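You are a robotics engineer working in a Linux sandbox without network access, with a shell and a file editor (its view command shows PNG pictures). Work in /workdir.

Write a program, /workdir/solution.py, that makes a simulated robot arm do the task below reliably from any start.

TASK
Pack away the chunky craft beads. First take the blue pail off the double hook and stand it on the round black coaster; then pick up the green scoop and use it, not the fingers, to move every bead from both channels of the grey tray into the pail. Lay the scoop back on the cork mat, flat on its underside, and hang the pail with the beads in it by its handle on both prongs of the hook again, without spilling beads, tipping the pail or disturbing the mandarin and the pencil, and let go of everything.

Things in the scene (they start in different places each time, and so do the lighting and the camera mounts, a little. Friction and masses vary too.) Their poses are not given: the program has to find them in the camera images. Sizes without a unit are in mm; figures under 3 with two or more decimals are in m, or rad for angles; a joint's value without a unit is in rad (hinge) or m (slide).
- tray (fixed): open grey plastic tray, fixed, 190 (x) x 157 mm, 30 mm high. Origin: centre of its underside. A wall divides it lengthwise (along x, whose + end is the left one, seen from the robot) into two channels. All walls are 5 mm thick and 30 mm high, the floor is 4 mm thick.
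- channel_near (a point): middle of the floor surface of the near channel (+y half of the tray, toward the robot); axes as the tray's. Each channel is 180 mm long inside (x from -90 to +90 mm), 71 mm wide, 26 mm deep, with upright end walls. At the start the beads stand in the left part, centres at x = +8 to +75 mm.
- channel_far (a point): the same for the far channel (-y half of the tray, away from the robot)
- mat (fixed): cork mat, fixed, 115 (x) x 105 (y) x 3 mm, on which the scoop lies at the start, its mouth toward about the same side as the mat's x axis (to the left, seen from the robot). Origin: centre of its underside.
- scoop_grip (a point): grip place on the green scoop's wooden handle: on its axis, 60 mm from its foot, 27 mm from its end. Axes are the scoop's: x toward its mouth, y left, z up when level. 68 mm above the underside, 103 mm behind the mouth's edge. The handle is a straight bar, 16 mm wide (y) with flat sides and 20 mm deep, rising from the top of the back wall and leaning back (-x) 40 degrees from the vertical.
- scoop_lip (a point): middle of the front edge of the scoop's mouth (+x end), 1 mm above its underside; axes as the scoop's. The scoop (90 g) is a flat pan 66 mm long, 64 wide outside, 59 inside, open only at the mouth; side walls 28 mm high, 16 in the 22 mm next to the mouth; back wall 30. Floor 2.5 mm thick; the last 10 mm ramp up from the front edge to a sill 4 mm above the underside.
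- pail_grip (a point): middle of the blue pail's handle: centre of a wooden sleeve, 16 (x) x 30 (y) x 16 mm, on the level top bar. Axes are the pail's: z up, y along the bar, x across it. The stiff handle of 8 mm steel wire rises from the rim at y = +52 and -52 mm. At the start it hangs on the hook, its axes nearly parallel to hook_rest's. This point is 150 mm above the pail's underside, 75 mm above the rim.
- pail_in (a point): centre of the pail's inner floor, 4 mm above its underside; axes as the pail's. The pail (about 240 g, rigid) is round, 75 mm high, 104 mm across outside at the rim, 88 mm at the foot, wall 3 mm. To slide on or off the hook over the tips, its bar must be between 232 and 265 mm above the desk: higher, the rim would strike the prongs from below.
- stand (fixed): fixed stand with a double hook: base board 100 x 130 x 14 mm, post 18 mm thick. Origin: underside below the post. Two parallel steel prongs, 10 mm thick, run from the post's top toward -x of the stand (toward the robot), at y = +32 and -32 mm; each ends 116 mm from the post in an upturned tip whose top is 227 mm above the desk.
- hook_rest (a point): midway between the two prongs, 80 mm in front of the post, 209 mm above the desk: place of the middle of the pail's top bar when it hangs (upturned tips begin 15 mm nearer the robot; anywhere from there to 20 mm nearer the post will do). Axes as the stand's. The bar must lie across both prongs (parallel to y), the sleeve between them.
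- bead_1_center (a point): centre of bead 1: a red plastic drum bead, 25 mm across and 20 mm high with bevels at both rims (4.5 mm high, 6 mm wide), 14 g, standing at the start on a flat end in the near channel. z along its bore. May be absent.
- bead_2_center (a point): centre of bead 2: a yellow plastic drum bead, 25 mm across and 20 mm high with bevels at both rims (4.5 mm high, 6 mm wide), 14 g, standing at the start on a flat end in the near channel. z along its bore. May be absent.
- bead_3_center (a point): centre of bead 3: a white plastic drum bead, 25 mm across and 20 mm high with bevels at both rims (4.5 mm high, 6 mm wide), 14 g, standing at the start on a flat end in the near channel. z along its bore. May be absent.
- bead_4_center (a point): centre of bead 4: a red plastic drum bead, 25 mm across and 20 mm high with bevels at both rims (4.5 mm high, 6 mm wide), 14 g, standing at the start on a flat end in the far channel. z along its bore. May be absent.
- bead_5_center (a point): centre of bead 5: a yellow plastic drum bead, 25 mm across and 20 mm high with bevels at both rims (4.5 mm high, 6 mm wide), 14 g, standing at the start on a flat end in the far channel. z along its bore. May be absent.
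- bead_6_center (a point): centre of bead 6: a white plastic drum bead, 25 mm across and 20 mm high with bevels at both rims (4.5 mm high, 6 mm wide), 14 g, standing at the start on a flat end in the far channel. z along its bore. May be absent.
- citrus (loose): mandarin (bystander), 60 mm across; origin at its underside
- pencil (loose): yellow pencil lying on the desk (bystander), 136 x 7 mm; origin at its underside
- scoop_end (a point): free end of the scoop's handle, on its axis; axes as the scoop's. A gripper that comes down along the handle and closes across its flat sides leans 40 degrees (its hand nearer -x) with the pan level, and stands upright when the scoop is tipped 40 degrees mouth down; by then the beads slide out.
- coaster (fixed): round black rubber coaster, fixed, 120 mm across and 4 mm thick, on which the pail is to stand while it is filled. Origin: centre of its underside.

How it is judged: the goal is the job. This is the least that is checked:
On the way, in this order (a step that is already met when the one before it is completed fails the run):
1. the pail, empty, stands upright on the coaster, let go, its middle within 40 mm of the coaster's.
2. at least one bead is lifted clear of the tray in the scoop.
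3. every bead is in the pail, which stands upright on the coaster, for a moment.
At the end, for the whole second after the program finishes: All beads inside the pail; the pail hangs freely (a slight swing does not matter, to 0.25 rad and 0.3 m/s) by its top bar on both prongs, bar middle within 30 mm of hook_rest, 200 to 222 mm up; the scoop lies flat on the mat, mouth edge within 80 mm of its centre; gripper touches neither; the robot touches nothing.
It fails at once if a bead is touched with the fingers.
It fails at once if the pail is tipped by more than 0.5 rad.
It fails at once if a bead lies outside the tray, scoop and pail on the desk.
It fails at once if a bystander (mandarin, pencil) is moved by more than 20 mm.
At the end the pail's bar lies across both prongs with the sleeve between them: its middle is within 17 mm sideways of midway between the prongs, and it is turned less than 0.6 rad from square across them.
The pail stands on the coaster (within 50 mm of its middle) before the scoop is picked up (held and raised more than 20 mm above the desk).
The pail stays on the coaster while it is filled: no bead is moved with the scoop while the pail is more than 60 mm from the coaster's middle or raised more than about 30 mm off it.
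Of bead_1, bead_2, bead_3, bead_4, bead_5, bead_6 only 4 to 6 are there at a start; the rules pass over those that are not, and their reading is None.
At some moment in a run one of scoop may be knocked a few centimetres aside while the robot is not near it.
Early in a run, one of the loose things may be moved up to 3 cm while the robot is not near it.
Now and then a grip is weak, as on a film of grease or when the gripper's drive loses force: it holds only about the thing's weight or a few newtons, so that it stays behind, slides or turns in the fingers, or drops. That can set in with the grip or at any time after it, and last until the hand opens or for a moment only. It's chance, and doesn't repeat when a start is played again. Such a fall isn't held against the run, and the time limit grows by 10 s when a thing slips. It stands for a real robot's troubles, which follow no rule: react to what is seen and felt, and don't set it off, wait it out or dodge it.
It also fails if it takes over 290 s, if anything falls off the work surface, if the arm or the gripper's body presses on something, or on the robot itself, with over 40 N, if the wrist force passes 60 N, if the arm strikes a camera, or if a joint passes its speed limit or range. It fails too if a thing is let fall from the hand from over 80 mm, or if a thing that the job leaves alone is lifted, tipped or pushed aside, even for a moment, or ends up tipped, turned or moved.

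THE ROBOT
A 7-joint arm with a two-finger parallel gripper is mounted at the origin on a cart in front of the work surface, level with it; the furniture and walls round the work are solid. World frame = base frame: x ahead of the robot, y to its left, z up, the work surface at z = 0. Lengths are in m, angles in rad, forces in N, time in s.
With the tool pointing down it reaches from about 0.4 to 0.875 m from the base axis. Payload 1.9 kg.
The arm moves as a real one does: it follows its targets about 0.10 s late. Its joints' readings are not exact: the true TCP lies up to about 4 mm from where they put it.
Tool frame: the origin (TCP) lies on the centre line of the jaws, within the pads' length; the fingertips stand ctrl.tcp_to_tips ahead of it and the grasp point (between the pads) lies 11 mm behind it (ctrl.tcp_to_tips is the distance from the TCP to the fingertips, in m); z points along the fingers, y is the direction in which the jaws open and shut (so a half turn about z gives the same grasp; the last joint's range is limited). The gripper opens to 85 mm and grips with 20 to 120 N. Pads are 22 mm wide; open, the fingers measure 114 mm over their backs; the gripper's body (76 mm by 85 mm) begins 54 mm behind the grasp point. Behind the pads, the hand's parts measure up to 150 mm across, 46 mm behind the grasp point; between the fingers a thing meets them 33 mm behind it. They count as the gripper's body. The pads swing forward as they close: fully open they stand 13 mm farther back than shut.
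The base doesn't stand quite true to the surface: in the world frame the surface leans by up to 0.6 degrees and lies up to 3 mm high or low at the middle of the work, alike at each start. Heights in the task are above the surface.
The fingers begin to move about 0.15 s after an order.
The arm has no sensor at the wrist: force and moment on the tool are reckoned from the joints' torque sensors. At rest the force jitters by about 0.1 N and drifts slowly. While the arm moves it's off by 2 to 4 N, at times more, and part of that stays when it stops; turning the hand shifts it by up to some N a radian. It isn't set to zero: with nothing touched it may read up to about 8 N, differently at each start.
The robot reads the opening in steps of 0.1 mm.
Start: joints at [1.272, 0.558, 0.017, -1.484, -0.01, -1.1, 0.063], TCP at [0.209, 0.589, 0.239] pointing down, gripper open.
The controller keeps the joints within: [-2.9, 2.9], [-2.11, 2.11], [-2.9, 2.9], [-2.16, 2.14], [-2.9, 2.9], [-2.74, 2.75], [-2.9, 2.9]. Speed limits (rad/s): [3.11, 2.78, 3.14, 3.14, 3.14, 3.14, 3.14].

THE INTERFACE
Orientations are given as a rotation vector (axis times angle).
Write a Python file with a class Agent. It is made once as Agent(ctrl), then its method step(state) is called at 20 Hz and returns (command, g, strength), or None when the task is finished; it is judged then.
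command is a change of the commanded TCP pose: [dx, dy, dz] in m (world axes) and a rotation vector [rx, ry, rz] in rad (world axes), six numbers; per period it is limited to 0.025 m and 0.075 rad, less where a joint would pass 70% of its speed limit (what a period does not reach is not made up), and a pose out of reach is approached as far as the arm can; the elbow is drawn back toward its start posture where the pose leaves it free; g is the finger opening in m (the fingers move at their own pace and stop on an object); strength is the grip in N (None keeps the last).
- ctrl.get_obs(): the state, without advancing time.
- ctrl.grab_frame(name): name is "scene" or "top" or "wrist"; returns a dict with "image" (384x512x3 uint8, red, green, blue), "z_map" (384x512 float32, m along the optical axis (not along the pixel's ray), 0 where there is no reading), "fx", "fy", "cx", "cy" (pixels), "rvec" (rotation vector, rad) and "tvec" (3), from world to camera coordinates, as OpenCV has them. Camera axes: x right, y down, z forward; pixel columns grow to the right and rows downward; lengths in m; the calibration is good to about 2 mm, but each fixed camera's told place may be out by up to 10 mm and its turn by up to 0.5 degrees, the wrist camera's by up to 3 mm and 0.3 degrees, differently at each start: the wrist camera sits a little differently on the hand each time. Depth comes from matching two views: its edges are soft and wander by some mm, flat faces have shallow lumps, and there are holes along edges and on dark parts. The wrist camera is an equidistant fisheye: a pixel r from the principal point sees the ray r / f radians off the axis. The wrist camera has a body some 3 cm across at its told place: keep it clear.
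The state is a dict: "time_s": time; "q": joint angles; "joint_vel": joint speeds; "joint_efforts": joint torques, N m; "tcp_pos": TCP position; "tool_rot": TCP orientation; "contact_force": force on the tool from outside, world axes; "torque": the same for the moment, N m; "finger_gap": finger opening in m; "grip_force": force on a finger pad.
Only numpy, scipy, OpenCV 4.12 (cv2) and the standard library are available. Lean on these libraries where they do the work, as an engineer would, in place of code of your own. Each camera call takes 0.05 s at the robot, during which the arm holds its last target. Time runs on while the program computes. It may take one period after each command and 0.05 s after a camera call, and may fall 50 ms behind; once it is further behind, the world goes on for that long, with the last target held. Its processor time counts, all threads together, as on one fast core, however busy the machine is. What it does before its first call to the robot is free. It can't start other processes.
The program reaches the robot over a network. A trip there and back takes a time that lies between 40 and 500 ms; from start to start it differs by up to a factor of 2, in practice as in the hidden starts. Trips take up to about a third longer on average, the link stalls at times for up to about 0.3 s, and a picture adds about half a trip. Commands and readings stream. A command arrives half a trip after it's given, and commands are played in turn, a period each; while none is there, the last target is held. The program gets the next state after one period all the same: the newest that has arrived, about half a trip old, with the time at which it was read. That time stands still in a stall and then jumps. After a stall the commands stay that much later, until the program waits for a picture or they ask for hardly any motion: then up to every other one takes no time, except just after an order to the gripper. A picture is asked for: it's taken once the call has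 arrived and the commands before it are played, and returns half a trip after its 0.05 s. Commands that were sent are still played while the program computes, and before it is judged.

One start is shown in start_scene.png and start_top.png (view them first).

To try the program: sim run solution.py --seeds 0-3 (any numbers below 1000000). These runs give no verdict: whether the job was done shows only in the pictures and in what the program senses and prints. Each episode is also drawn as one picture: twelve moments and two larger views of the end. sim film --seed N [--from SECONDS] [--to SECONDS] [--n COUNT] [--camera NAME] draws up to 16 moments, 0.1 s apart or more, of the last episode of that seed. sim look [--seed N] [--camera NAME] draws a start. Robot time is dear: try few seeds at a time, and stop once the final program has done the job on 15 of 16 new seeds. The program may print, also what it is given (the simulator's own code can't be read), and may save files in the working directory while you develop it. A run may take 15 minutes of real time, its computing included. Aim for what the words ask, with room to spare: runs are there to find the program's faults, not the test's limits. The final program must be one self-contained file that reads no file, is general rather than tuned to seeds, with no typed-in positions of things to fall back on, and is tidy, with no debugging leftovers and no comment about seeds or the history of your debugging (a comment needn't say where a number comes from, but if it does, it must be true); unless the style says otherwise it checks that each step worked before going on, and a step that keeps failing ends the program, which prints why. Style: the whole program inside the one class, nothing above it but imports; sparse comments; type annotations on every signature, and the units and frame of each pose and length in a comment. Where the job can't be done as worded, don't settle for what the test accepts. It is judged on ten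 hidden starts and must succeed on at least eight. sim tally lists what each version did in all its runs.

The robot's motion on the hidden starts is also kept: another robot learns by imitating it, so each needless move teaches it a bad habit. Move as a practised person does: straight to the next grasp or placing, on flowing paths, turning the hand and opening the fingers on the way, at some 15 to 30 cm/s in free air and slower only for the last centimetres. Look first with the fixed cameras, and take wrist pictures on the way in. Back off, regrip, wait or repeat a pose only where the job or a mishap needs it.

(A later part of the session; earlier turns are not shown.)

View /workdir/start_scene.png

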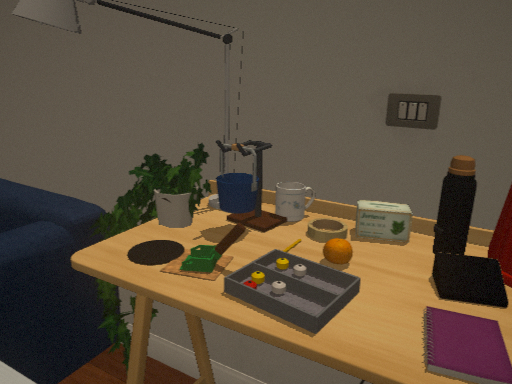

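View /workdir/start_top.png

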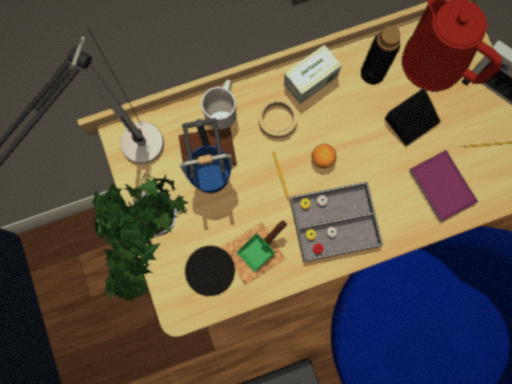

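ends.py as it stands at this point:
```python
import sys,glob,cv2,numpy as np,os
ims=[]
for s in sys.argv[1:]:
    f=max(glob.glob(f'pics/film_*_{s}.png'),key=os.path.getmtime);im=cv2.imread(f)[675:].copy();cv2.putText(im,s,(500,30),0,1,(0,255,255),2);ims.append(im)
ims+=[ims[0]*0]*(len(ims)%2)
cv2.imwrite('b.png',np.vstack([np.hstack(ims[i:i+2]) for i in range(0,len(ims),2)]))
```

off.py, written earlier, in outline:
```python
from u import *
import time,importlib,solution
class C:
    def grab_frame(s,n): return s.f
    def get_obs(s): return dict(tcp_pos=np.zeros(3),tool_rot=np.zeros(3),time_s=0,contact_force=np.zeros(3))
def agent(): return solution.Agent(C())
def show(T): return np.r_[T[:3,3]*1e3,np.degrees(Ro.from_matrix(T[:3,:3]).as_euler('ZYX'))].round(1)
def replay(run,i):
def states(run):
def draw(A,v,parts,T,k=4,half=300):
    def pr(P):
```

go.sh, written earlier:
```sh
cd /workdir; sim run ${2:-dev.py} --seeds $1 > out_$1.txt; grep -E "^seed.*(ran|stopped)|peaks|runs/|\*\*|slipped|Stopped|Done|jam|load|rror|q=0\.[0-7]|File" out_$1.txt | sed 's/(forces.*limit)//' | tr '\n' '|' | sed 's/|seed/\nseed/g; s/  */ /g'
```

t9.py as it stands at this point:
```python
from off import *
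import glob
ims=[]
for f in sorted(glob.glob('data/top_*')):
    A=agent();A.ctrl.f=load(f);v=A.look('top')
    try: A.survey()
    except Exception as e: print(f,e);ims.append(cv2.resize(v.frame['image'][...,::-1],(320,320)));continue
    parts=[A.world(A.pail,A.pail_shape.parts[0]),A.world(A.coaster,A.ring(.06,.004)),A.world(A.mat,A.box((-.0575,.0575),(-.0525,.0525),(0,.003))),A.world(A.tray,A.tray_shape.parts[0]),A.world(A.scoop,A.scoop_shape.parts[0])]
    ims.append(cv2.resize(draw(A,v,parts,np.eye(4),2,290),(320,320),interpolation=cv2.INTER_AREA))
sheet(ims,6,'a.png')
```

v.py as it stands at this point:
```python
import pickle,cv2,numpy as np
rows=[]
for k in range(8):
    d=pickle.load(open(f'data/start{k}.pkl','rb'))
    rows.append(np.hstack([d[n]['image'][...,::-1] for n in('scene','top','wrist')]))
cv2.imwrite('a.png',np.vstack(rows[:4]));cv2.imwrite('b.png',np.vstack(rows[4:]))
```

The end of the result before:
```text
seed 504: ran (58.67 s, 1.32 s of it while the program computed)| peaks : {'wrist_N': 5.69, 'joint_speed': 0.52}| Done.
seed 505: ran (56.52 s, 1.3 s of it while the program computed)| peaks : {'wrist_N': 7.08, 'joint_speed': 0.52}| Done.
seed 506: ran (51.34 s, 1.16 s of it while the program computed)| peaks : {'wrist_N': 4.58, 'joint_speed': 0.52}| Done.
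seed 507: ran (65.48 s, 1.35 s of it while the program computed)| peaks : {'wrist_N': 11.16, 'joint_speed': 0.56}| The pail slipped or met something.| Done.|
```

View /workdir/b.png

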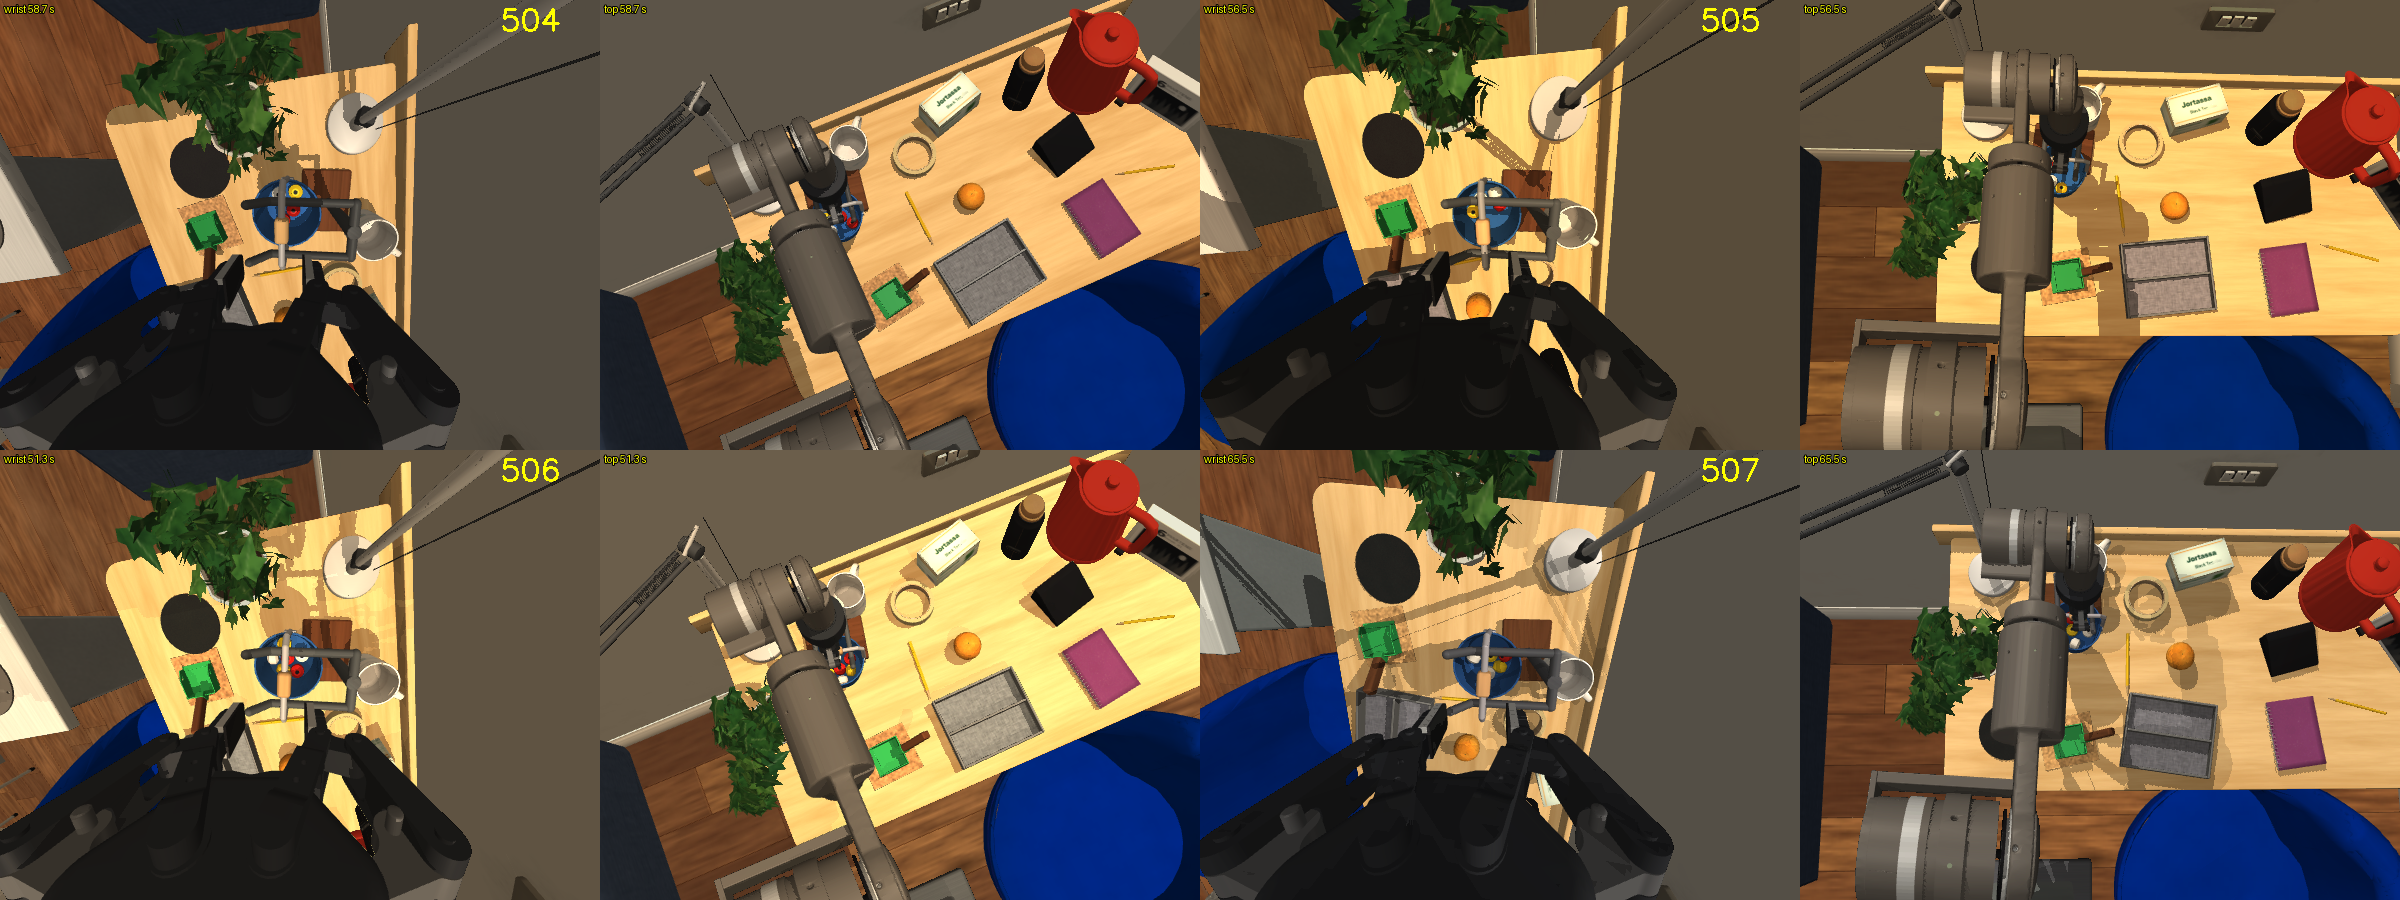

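```bash
cd /workdir && sh go.sh 508-511 solution.py; python3 ends.py 508 509 510 511
```

View /workdir/b.png

```text
seed 508: ran (111.52 s, 2.9 s of it while the program computed)| peaks : {'wrist_N': 44.91, 'joint_speed': 0.72}| The pail slipped or met something.| The scoop slipped or met something.| The scoop slipped or met something.| The scoop slipped or met something.| The scoop slipped or met something.| The scoop slipped or met something.| The scoop slipped or met something.| The scoop slipped or met something.| The scoop slipped or met something.| The scoop slipped or met something.| The scoop slipped or met something.| The scoop slipped or met something.| Stopped: not all beads could be moved to the pail.
seed 509: ran (58.13 s, 1.33 s of it while the program computed)| peaks : {'wrist_N': 7.03, 'joint_speed': 0.6}| Done.
seed 510: ran (1.86 s)| peaks : {'wrist_N': 0.14, 'joint_speed': 0.0}| Stopped: the top camera does not show the scoop.
seed 511: ran (58.14 s, 1.17 s of it while the program computed)| peaks : {'wrist_N': 9.87, 'joint_speed': 0.5}| The scoop slipped or met something.| The pail slipped or met something.| Done.|
Traceback (most recent call last):
  File "/workdir/ends.py", line 4, in <module>
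    f=max(glob.glob(f'pics/film_*_{s}.png'),key=os.path.getmtime);im=cv2.imread(f)[675:].copy();cv2.putText(im,s,(500,30),0,1,(0,255,255),2);ims.append(im)
ValueError: max() iterable argument is empty
```

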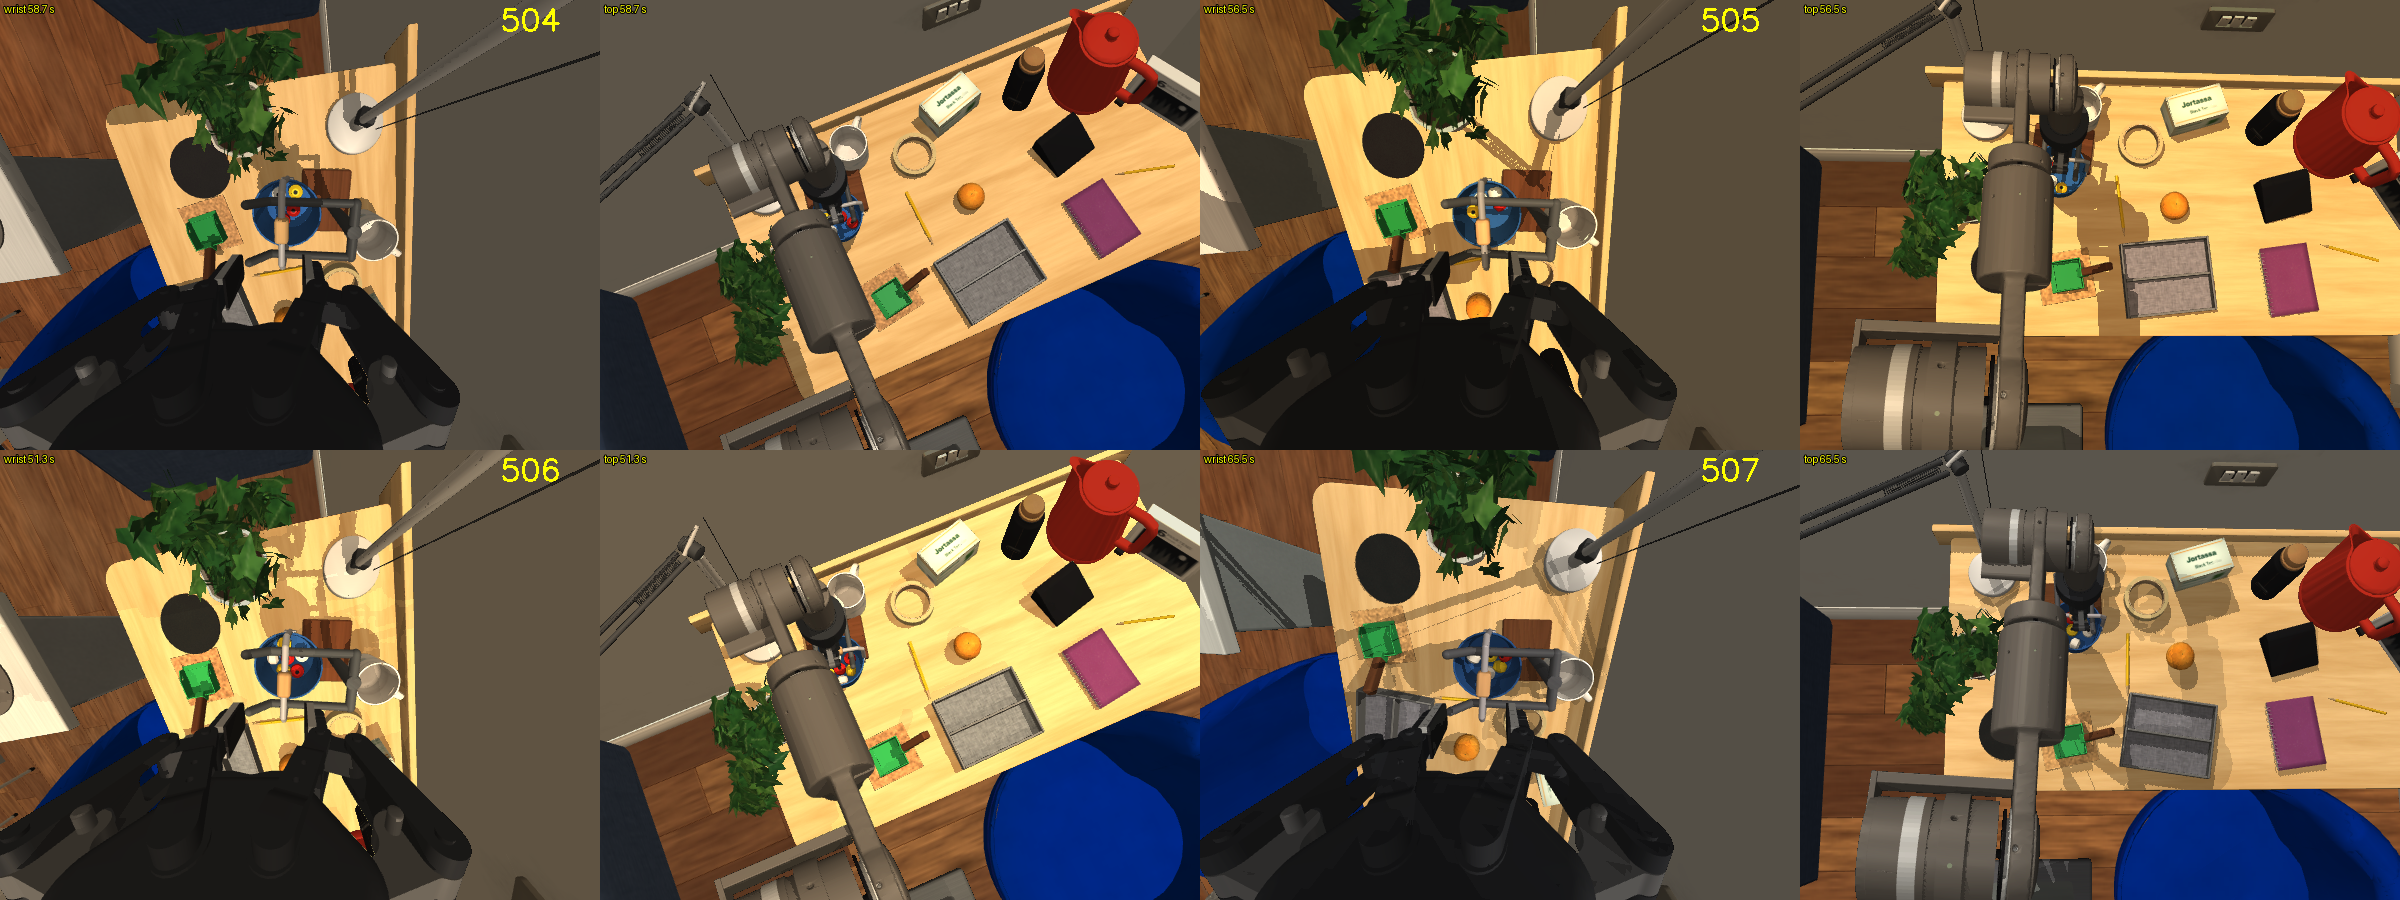

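```bash
cd /workdir && sim film --seed 508 --from 16 --to 76 --n 16 --camera wrist; sim look --seed 510 --camera top; ls pics/*508*; cat sv.py | tail -20
```

```text
picture: /workdir/pics/part_11_508.png
picture: /workdir/pics/look_3.png
pics/film_98_508.png
pics/part_11_508.png
            self.check_held_scoop((yield from self.glance()), slack=0.004)  # the bar hides much
            if not self.load:
                break
        print("load", self.load)
        self.lift_scoop()

    def note(self, name, found, ref):
        T = found.pose; D = np.linalg.inv(ref) @ T
        f = lambda T: np.r_[T[:3,3]*1e3,np.degrees(Rotation.from_matrix(T[:3,:3]).as_euler('ZYX'))].round(1).tolist()
        print(f"{self.state['time_s']:.1f} {name} {f(T)} d={f(D)} q={found.quality:.2f}".replace(", "," "))

import pickle,os,time
B=Agent
class Agent(B):
    def look(s,c):
        v=super().look(c)
        if c=='top': pickle.dump(v.frame,open(f'/workdir/data/top_{time.time_ns()}.pkl','wb'))
        return v
    def run(s):
        s.survey(); print('ok'); return; yield
```

View /workdir/pics/film_98_508.png

View /workdir/pics/part_11_508.png

View /workdir/pics/look_3.png

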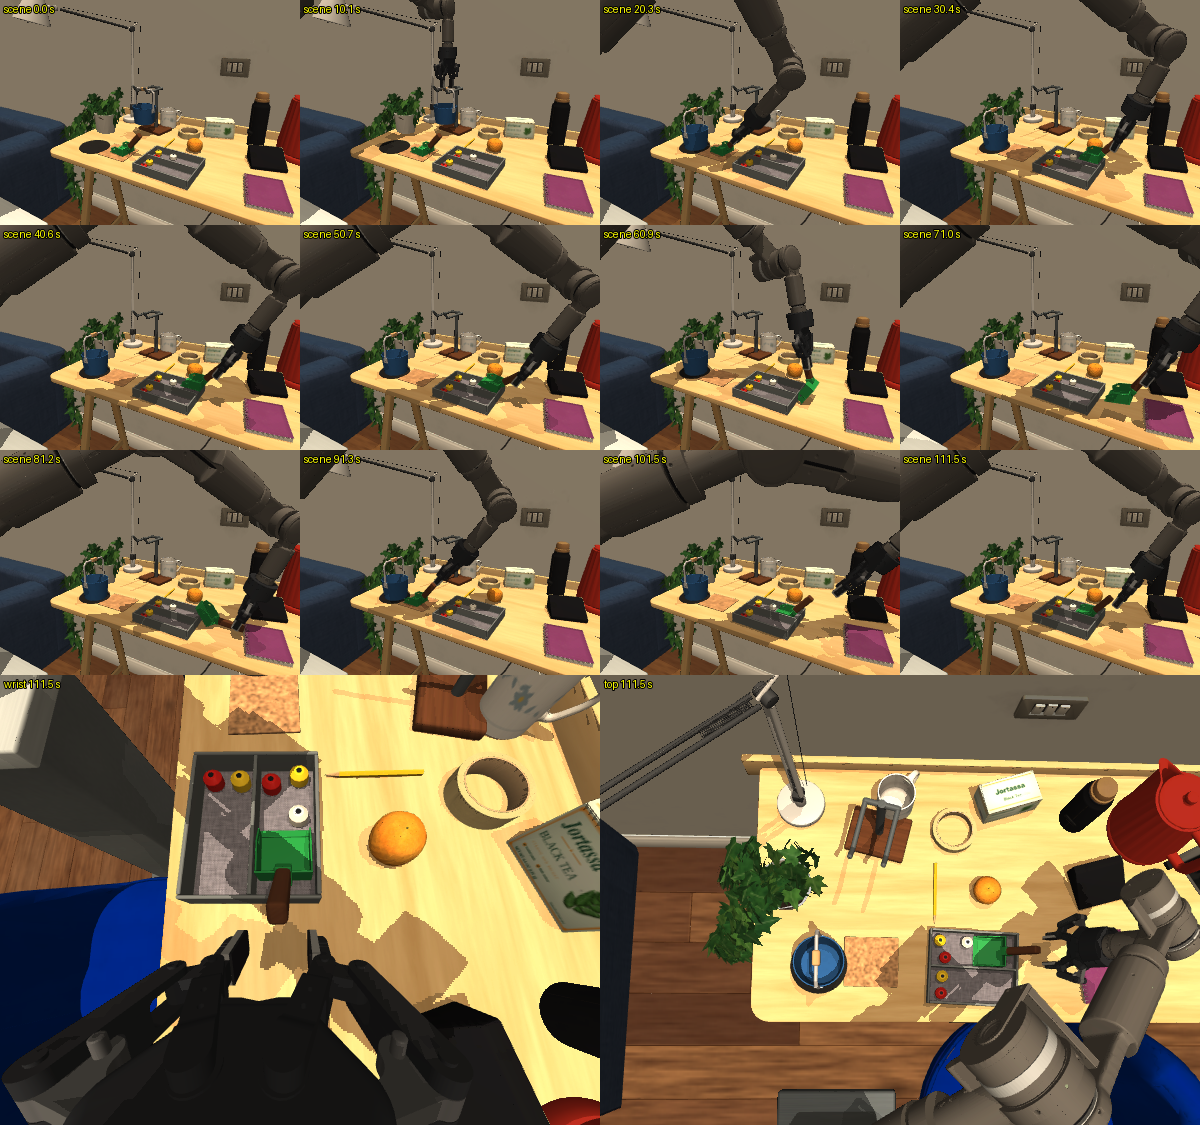

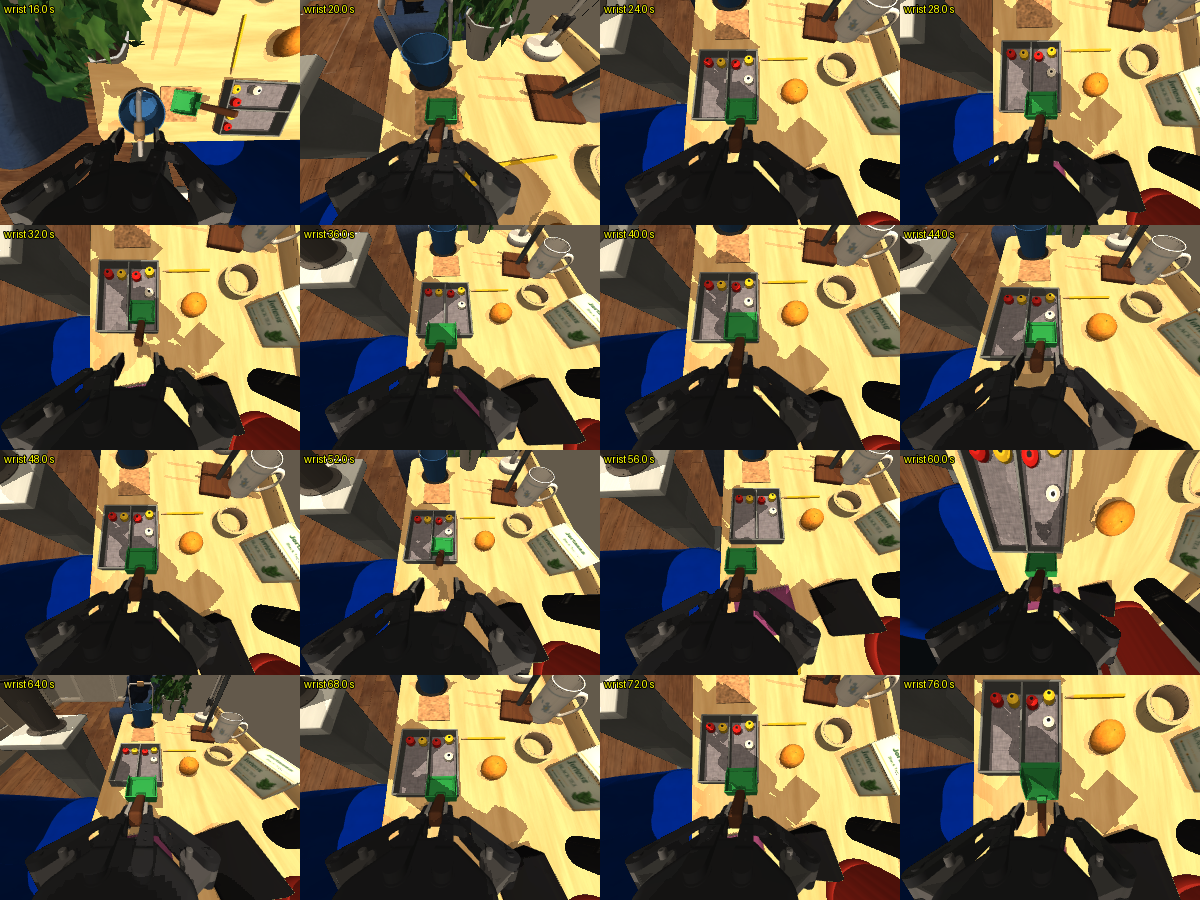

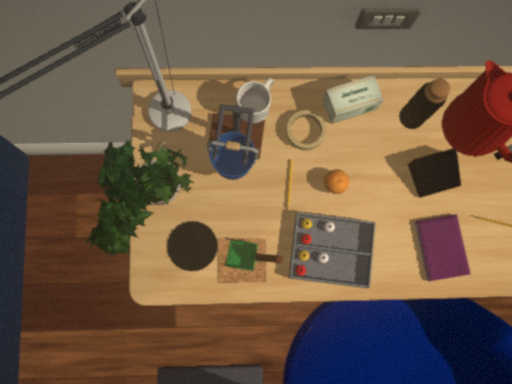

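```bash
cd /workdir && mkdir -p tops && cat > captop.py <<'EOF'
import pickle,time,hashlib
class Agent:
    def __init__(s,ctrl):
        d={c:ctrl.grab_frame(c) for c in ('top','scene')};n=f'{time.time_ns()}'
        pickle.dump(d,open(f'/workdir/tops/{n}.pkl','wb'));print('ID',n)
    def step(s,st): return None
EOF
for r in 508 510 600-629; do sim run captop.py --seeds $r; done > cap.txt; python3 - <<'EOF'
import re,os
for s,n in re.findall(r'seed (\d+):.*?ID (\d+)',open('cap.txt').read(),re.S): os.rename(f'tops/{n}.pkl',f'tops/s{s}.pkl')
EOF
head -4 cap.txt; ls tops data
```

```text
seed 508: ran (2.07 s)
  peaks (forces smoothed over 0.04 s; joint_speed as a share of its limit): {'wrist_N': 0.14, 'joint_speed': 0.0}
  printed:
    ID 1799222459279685370
data:
start0.pkl
start1.pkl
start2.pkl
start3.pkl
start4.pkl
start5.pkl
start6.pkl
start7.pkl
top_1799219361689918099.pkl
top_1799219361801642501.pkl
top_1799219361954991653.pkl
top_1799219362247294017.pkl
top_1799219369672863253.pkl
top_1799219370128566332.pkl
top_1799219370676754231.pkl
top_1799219371777282558.pkl
top_1799219379067684525.pkl
top_1799219379137046477.pkl
top_1799219379762483902.pkl
top_1799219381997712596.pkl
top_1799219388230082338.pkl
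top_1799219389137662581.pkl
top_1799219389292768784.pkl
top_1799219390862676417.pkl
top_1799219396193990143.pkl
top_1799219396563606556.pkl
top_1799219396862996655.pkl
top_1799219398600515434.pkl
top_1799219405308548492.pkl
top_1799219405907370339.pkl
top_1799219406014184990.pkl
top_1799219408230571227.pkl
tour.pkl

tops:
s508.pkl
s510.pkl
s600.pkl
s601.pkl
s602.pkl
s603.pkl
s604.pkl
s605.pkl
s606.pkl
s607.pkl
s608.pkl
s609.pkl
s610.pkl
s611.pkl
s612.pkl
s613.pkl
s614.pkl
s615.pkl
s616.pkl
s617.pkl
s618.pkl
s619.pkl
s620.pkl
s621.pkl
s622.pkl
s623.pkl
s624.pkl
s625.pkl
s626.pkl
s627.pkl
s628.pkl
s629.pkl
```

```bash
cd /workdir && cat > t17.py <<'EOF'
from off import *
import glob,sys
def alltops():
    F={f[5:-4]:load(f)['top'] for f in sorted(glob.glob('tops/*.pkl'))}
    for k,f in enumerate(sorted(glob.glob('data/top_*'))): F[f't{k}']=load(f)
    for k in range(8): F[f'a{k}']=load(f'data/start{k}.pkl')['top']
    for r in sorted(glob.glob('runs/*'))[4:]:
        d=load(r+'/01.pkl')
        if d[0]=='top': F['r'+r[5:]]=d[1]
    return F
def pic(A,f,name,err):
    E=A.from_rotvec(f['tvec'],f['rvec'])
    def pr(P): c=A.world(E,P);return c[:,:2]/c[:,2:]*(f['fx'],f['fy'])+(f['cx'],f['cy'])
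    c=pr(np.array([[.56,-.17,0]]))[0];k=1.4;M=np.array([[k,0,170-k*c[0]],[0,k,140-k*c[1]]]);im=cv2.warpAffine(f['image'][...,::-1],M,(340,280))
    def poly(T,P): q=pr(A.world(T,P))@M[:,:2].T+M[:,2];cv2.polylines(im,[cv2.convexHull(q.round().astype('i4'))],True,(255,0,255),1)
    for n,P in (('tray',A.tray_shape.parts[0]),('coaster',A.ring(.06,0)),('scoop',A.pan_rim),('mat',A.box((-.0575,.0575),(-.0525,.0525),(0,))),('pail',A.ring(.052,-.075))):
        if hasattr(A,n): poly(getattr(A,n),P)
    cv2.putText(im,name+' '+err[-12:],(3,18),0,.6,(0,255,255),2);return im
if __name__=='__main__':
    ims=[]
    for n,f in alltops().items():
        if not any(n.startswith(p) for p in sys.argv[1:]): continue
        A=agent();A.ctrl.f=f;err=''
        try: A.survey()
        except A.Failure as e: err=str(e);print(n,err)
        ims.append(pic(A,f,n,err))
    sheet(ims,7,'b.png')
EOF
python3 t17.py s
```

View /workdir/b.png

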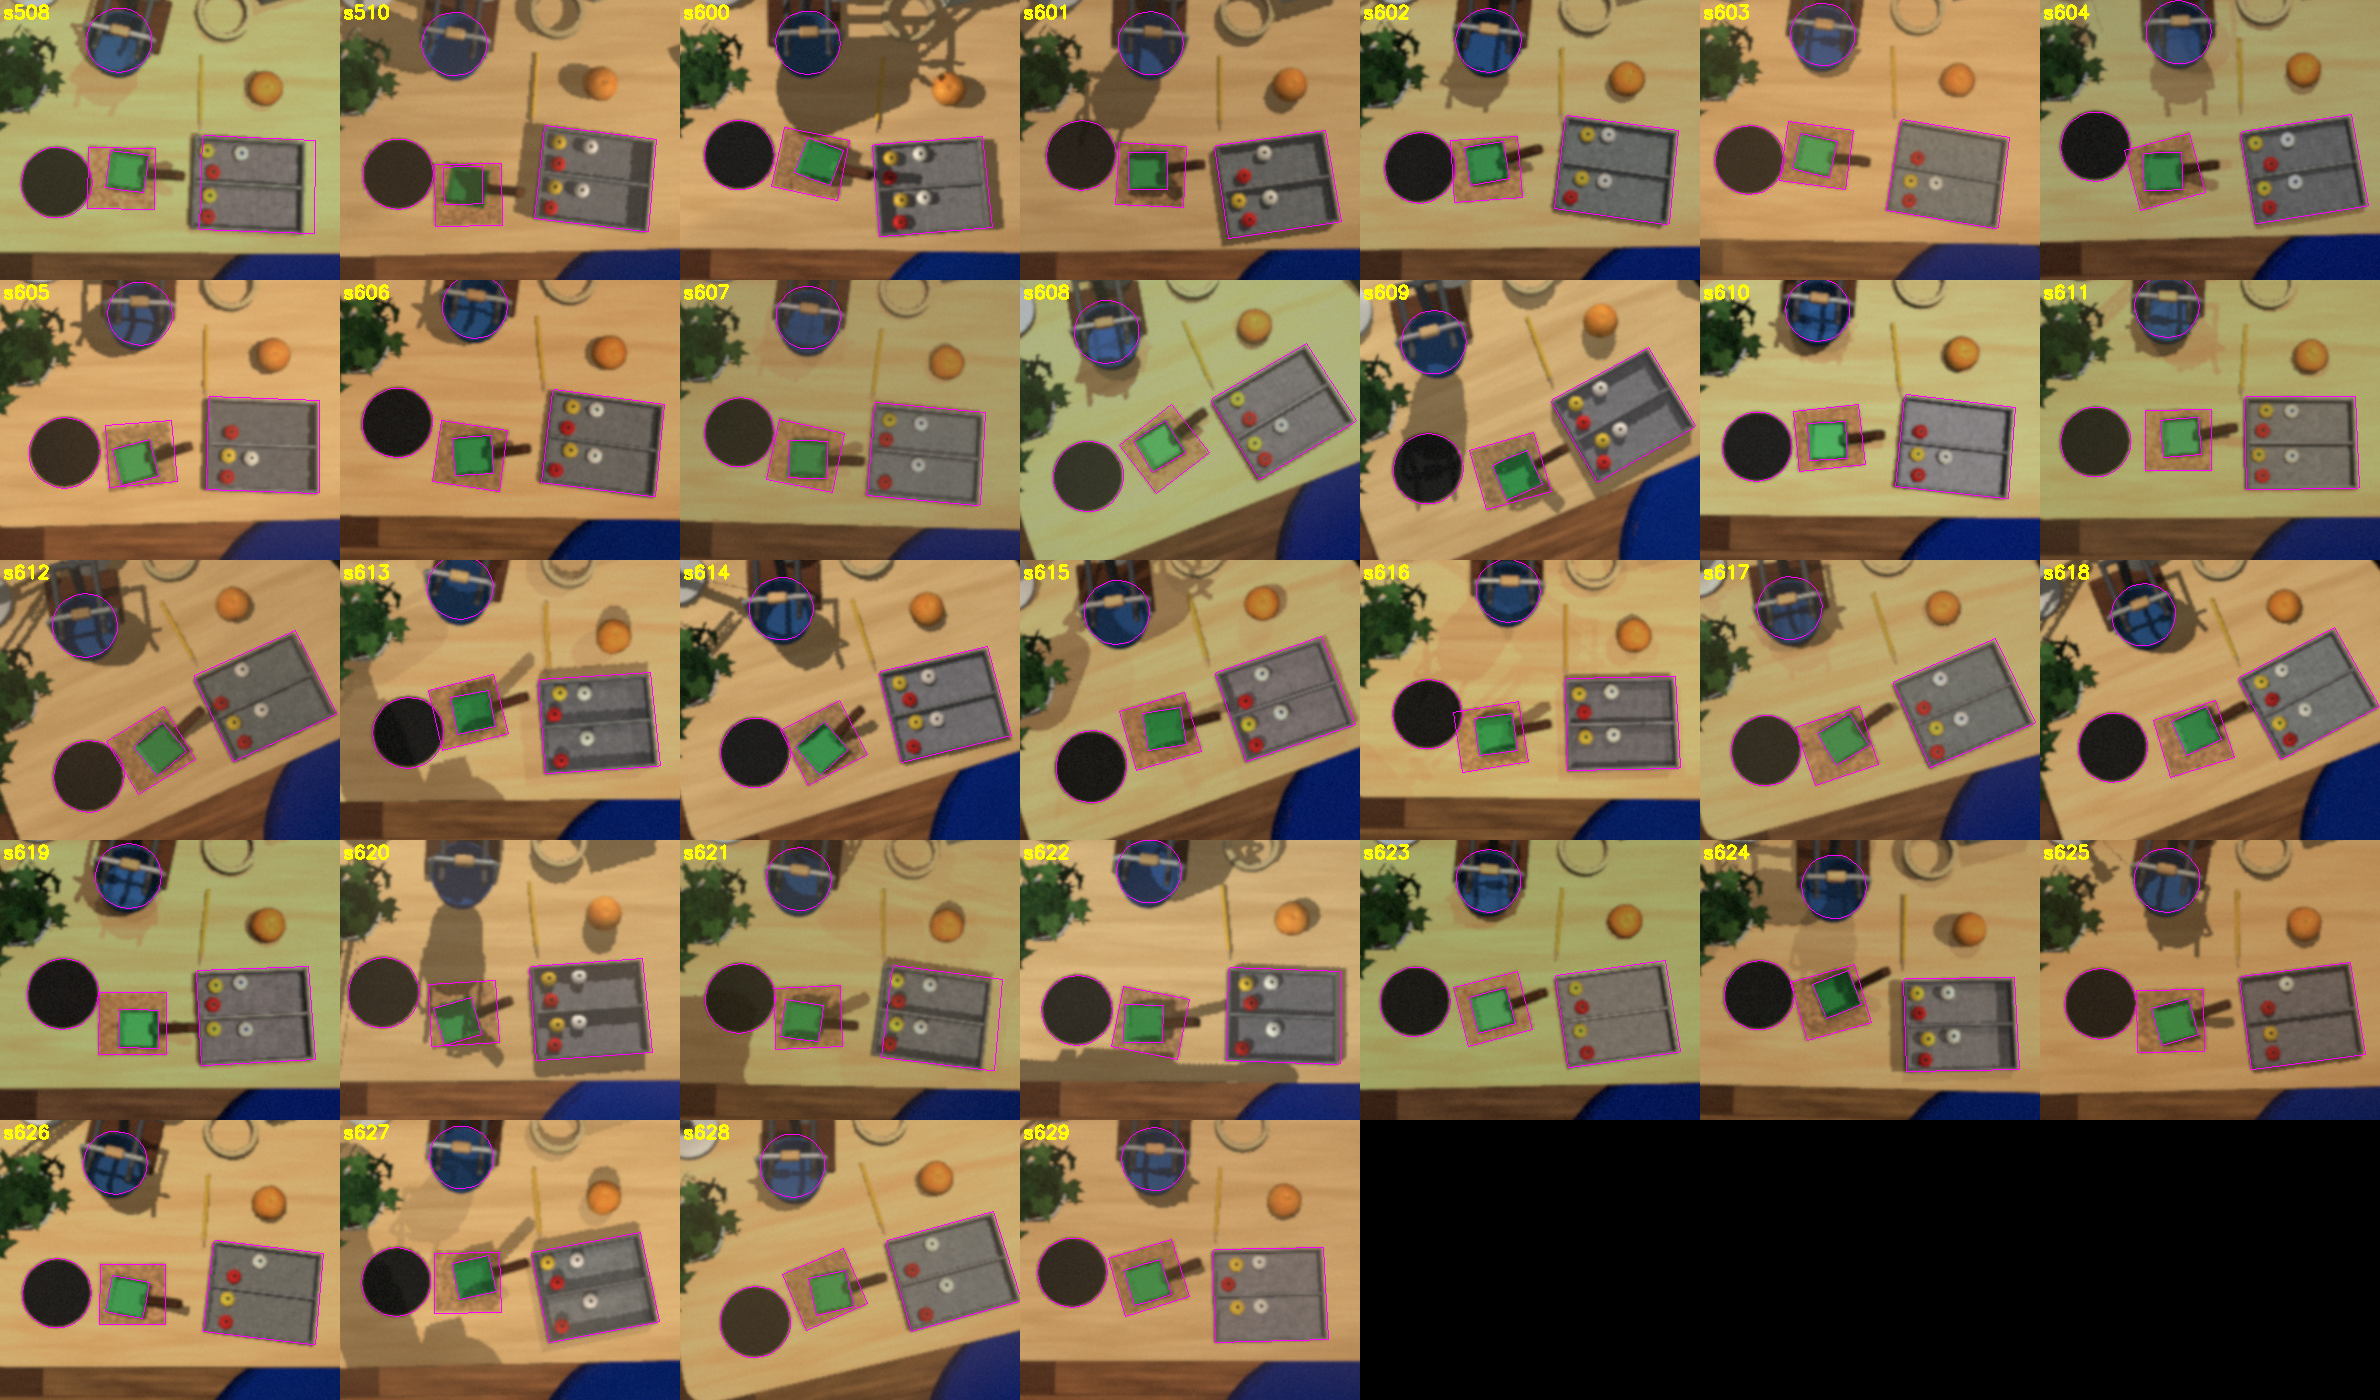

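```bash
cd /workdir && cat > t18.py <<'EOF'
from t17 import *
F=alltops();rows=[]
for n in ('s508','s510','s620','s621','s600','s608'):
    A=agent();A.ctrl.f=F[n];view=A.look('top');cell=.002
    on_desk = view.solid & (np.abs(view.points[..., 2]) < 0.03) & (view.points[..., 0] > 0.3)
    view.points[...,2]-=np.median(view.points[on_desk][:, 2])
    grid = np.dstack(np.meshgrid(np.arange(0.3, 0.9, cell), np.arange(-0.6, 0.3, cell),[0.01], indexing="ij"))
    seen, lens = A.local(view.eye, grid), view.frame
    px = (seen[..., :2] / seen[..., 2:] * (lens["fx"], lens["fy"]) + (lens["cx"], lens["cy"])).astype('f4')
    im=cv2.GaussianBlur(view.image,(0,0),.8);haze=np.percentile(im[on_desk],1,axis=0);print(n,haze.round(),np.median(im[on_desk],0).round())
    im=np.maximum(im-haze+20,5).astype('f4');t=np.log(im/np.median(im[on_desk],0)).astype('f4');r,g,b=cv2.split(cv2.remap(t,px,None,1))
    h=cv2.remap(np.where(view.depth>0,view.points[...,2],-1).astype('f4'),px,None,0)
    c=lambda x,lo,hi:cv2.applyColorMap((np.clip((x-lo)/(hi-lo),0,1)*255).astype('u1'),cv2.COLORMAP_TURBO)[::-1,::-1]
    rows+=[c(h,-.02,.14),c(b-r,-.2,1.4),c(g-r,-.4,1.2),c(g-b,-.8,.8),c((r+g)/2,-2,.4)]
sheet(rows,5,'b.png')
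EOF
python3 t18.py
```

View /workdir/b.png

```text
s508 [18. 17. 16.] [181. 172. 108.]
s510 [39. 32. 27.] [190. 150.  97.]
s620 [44. 44. 31.] [189. 152. 103.]
s621 [22. 19. 20.] [175. 148.  93.]
s600 [25. 29. 27.] [176. 139.  93.]
s608 [33. 38. 31.] [172. 173. 114.]
```

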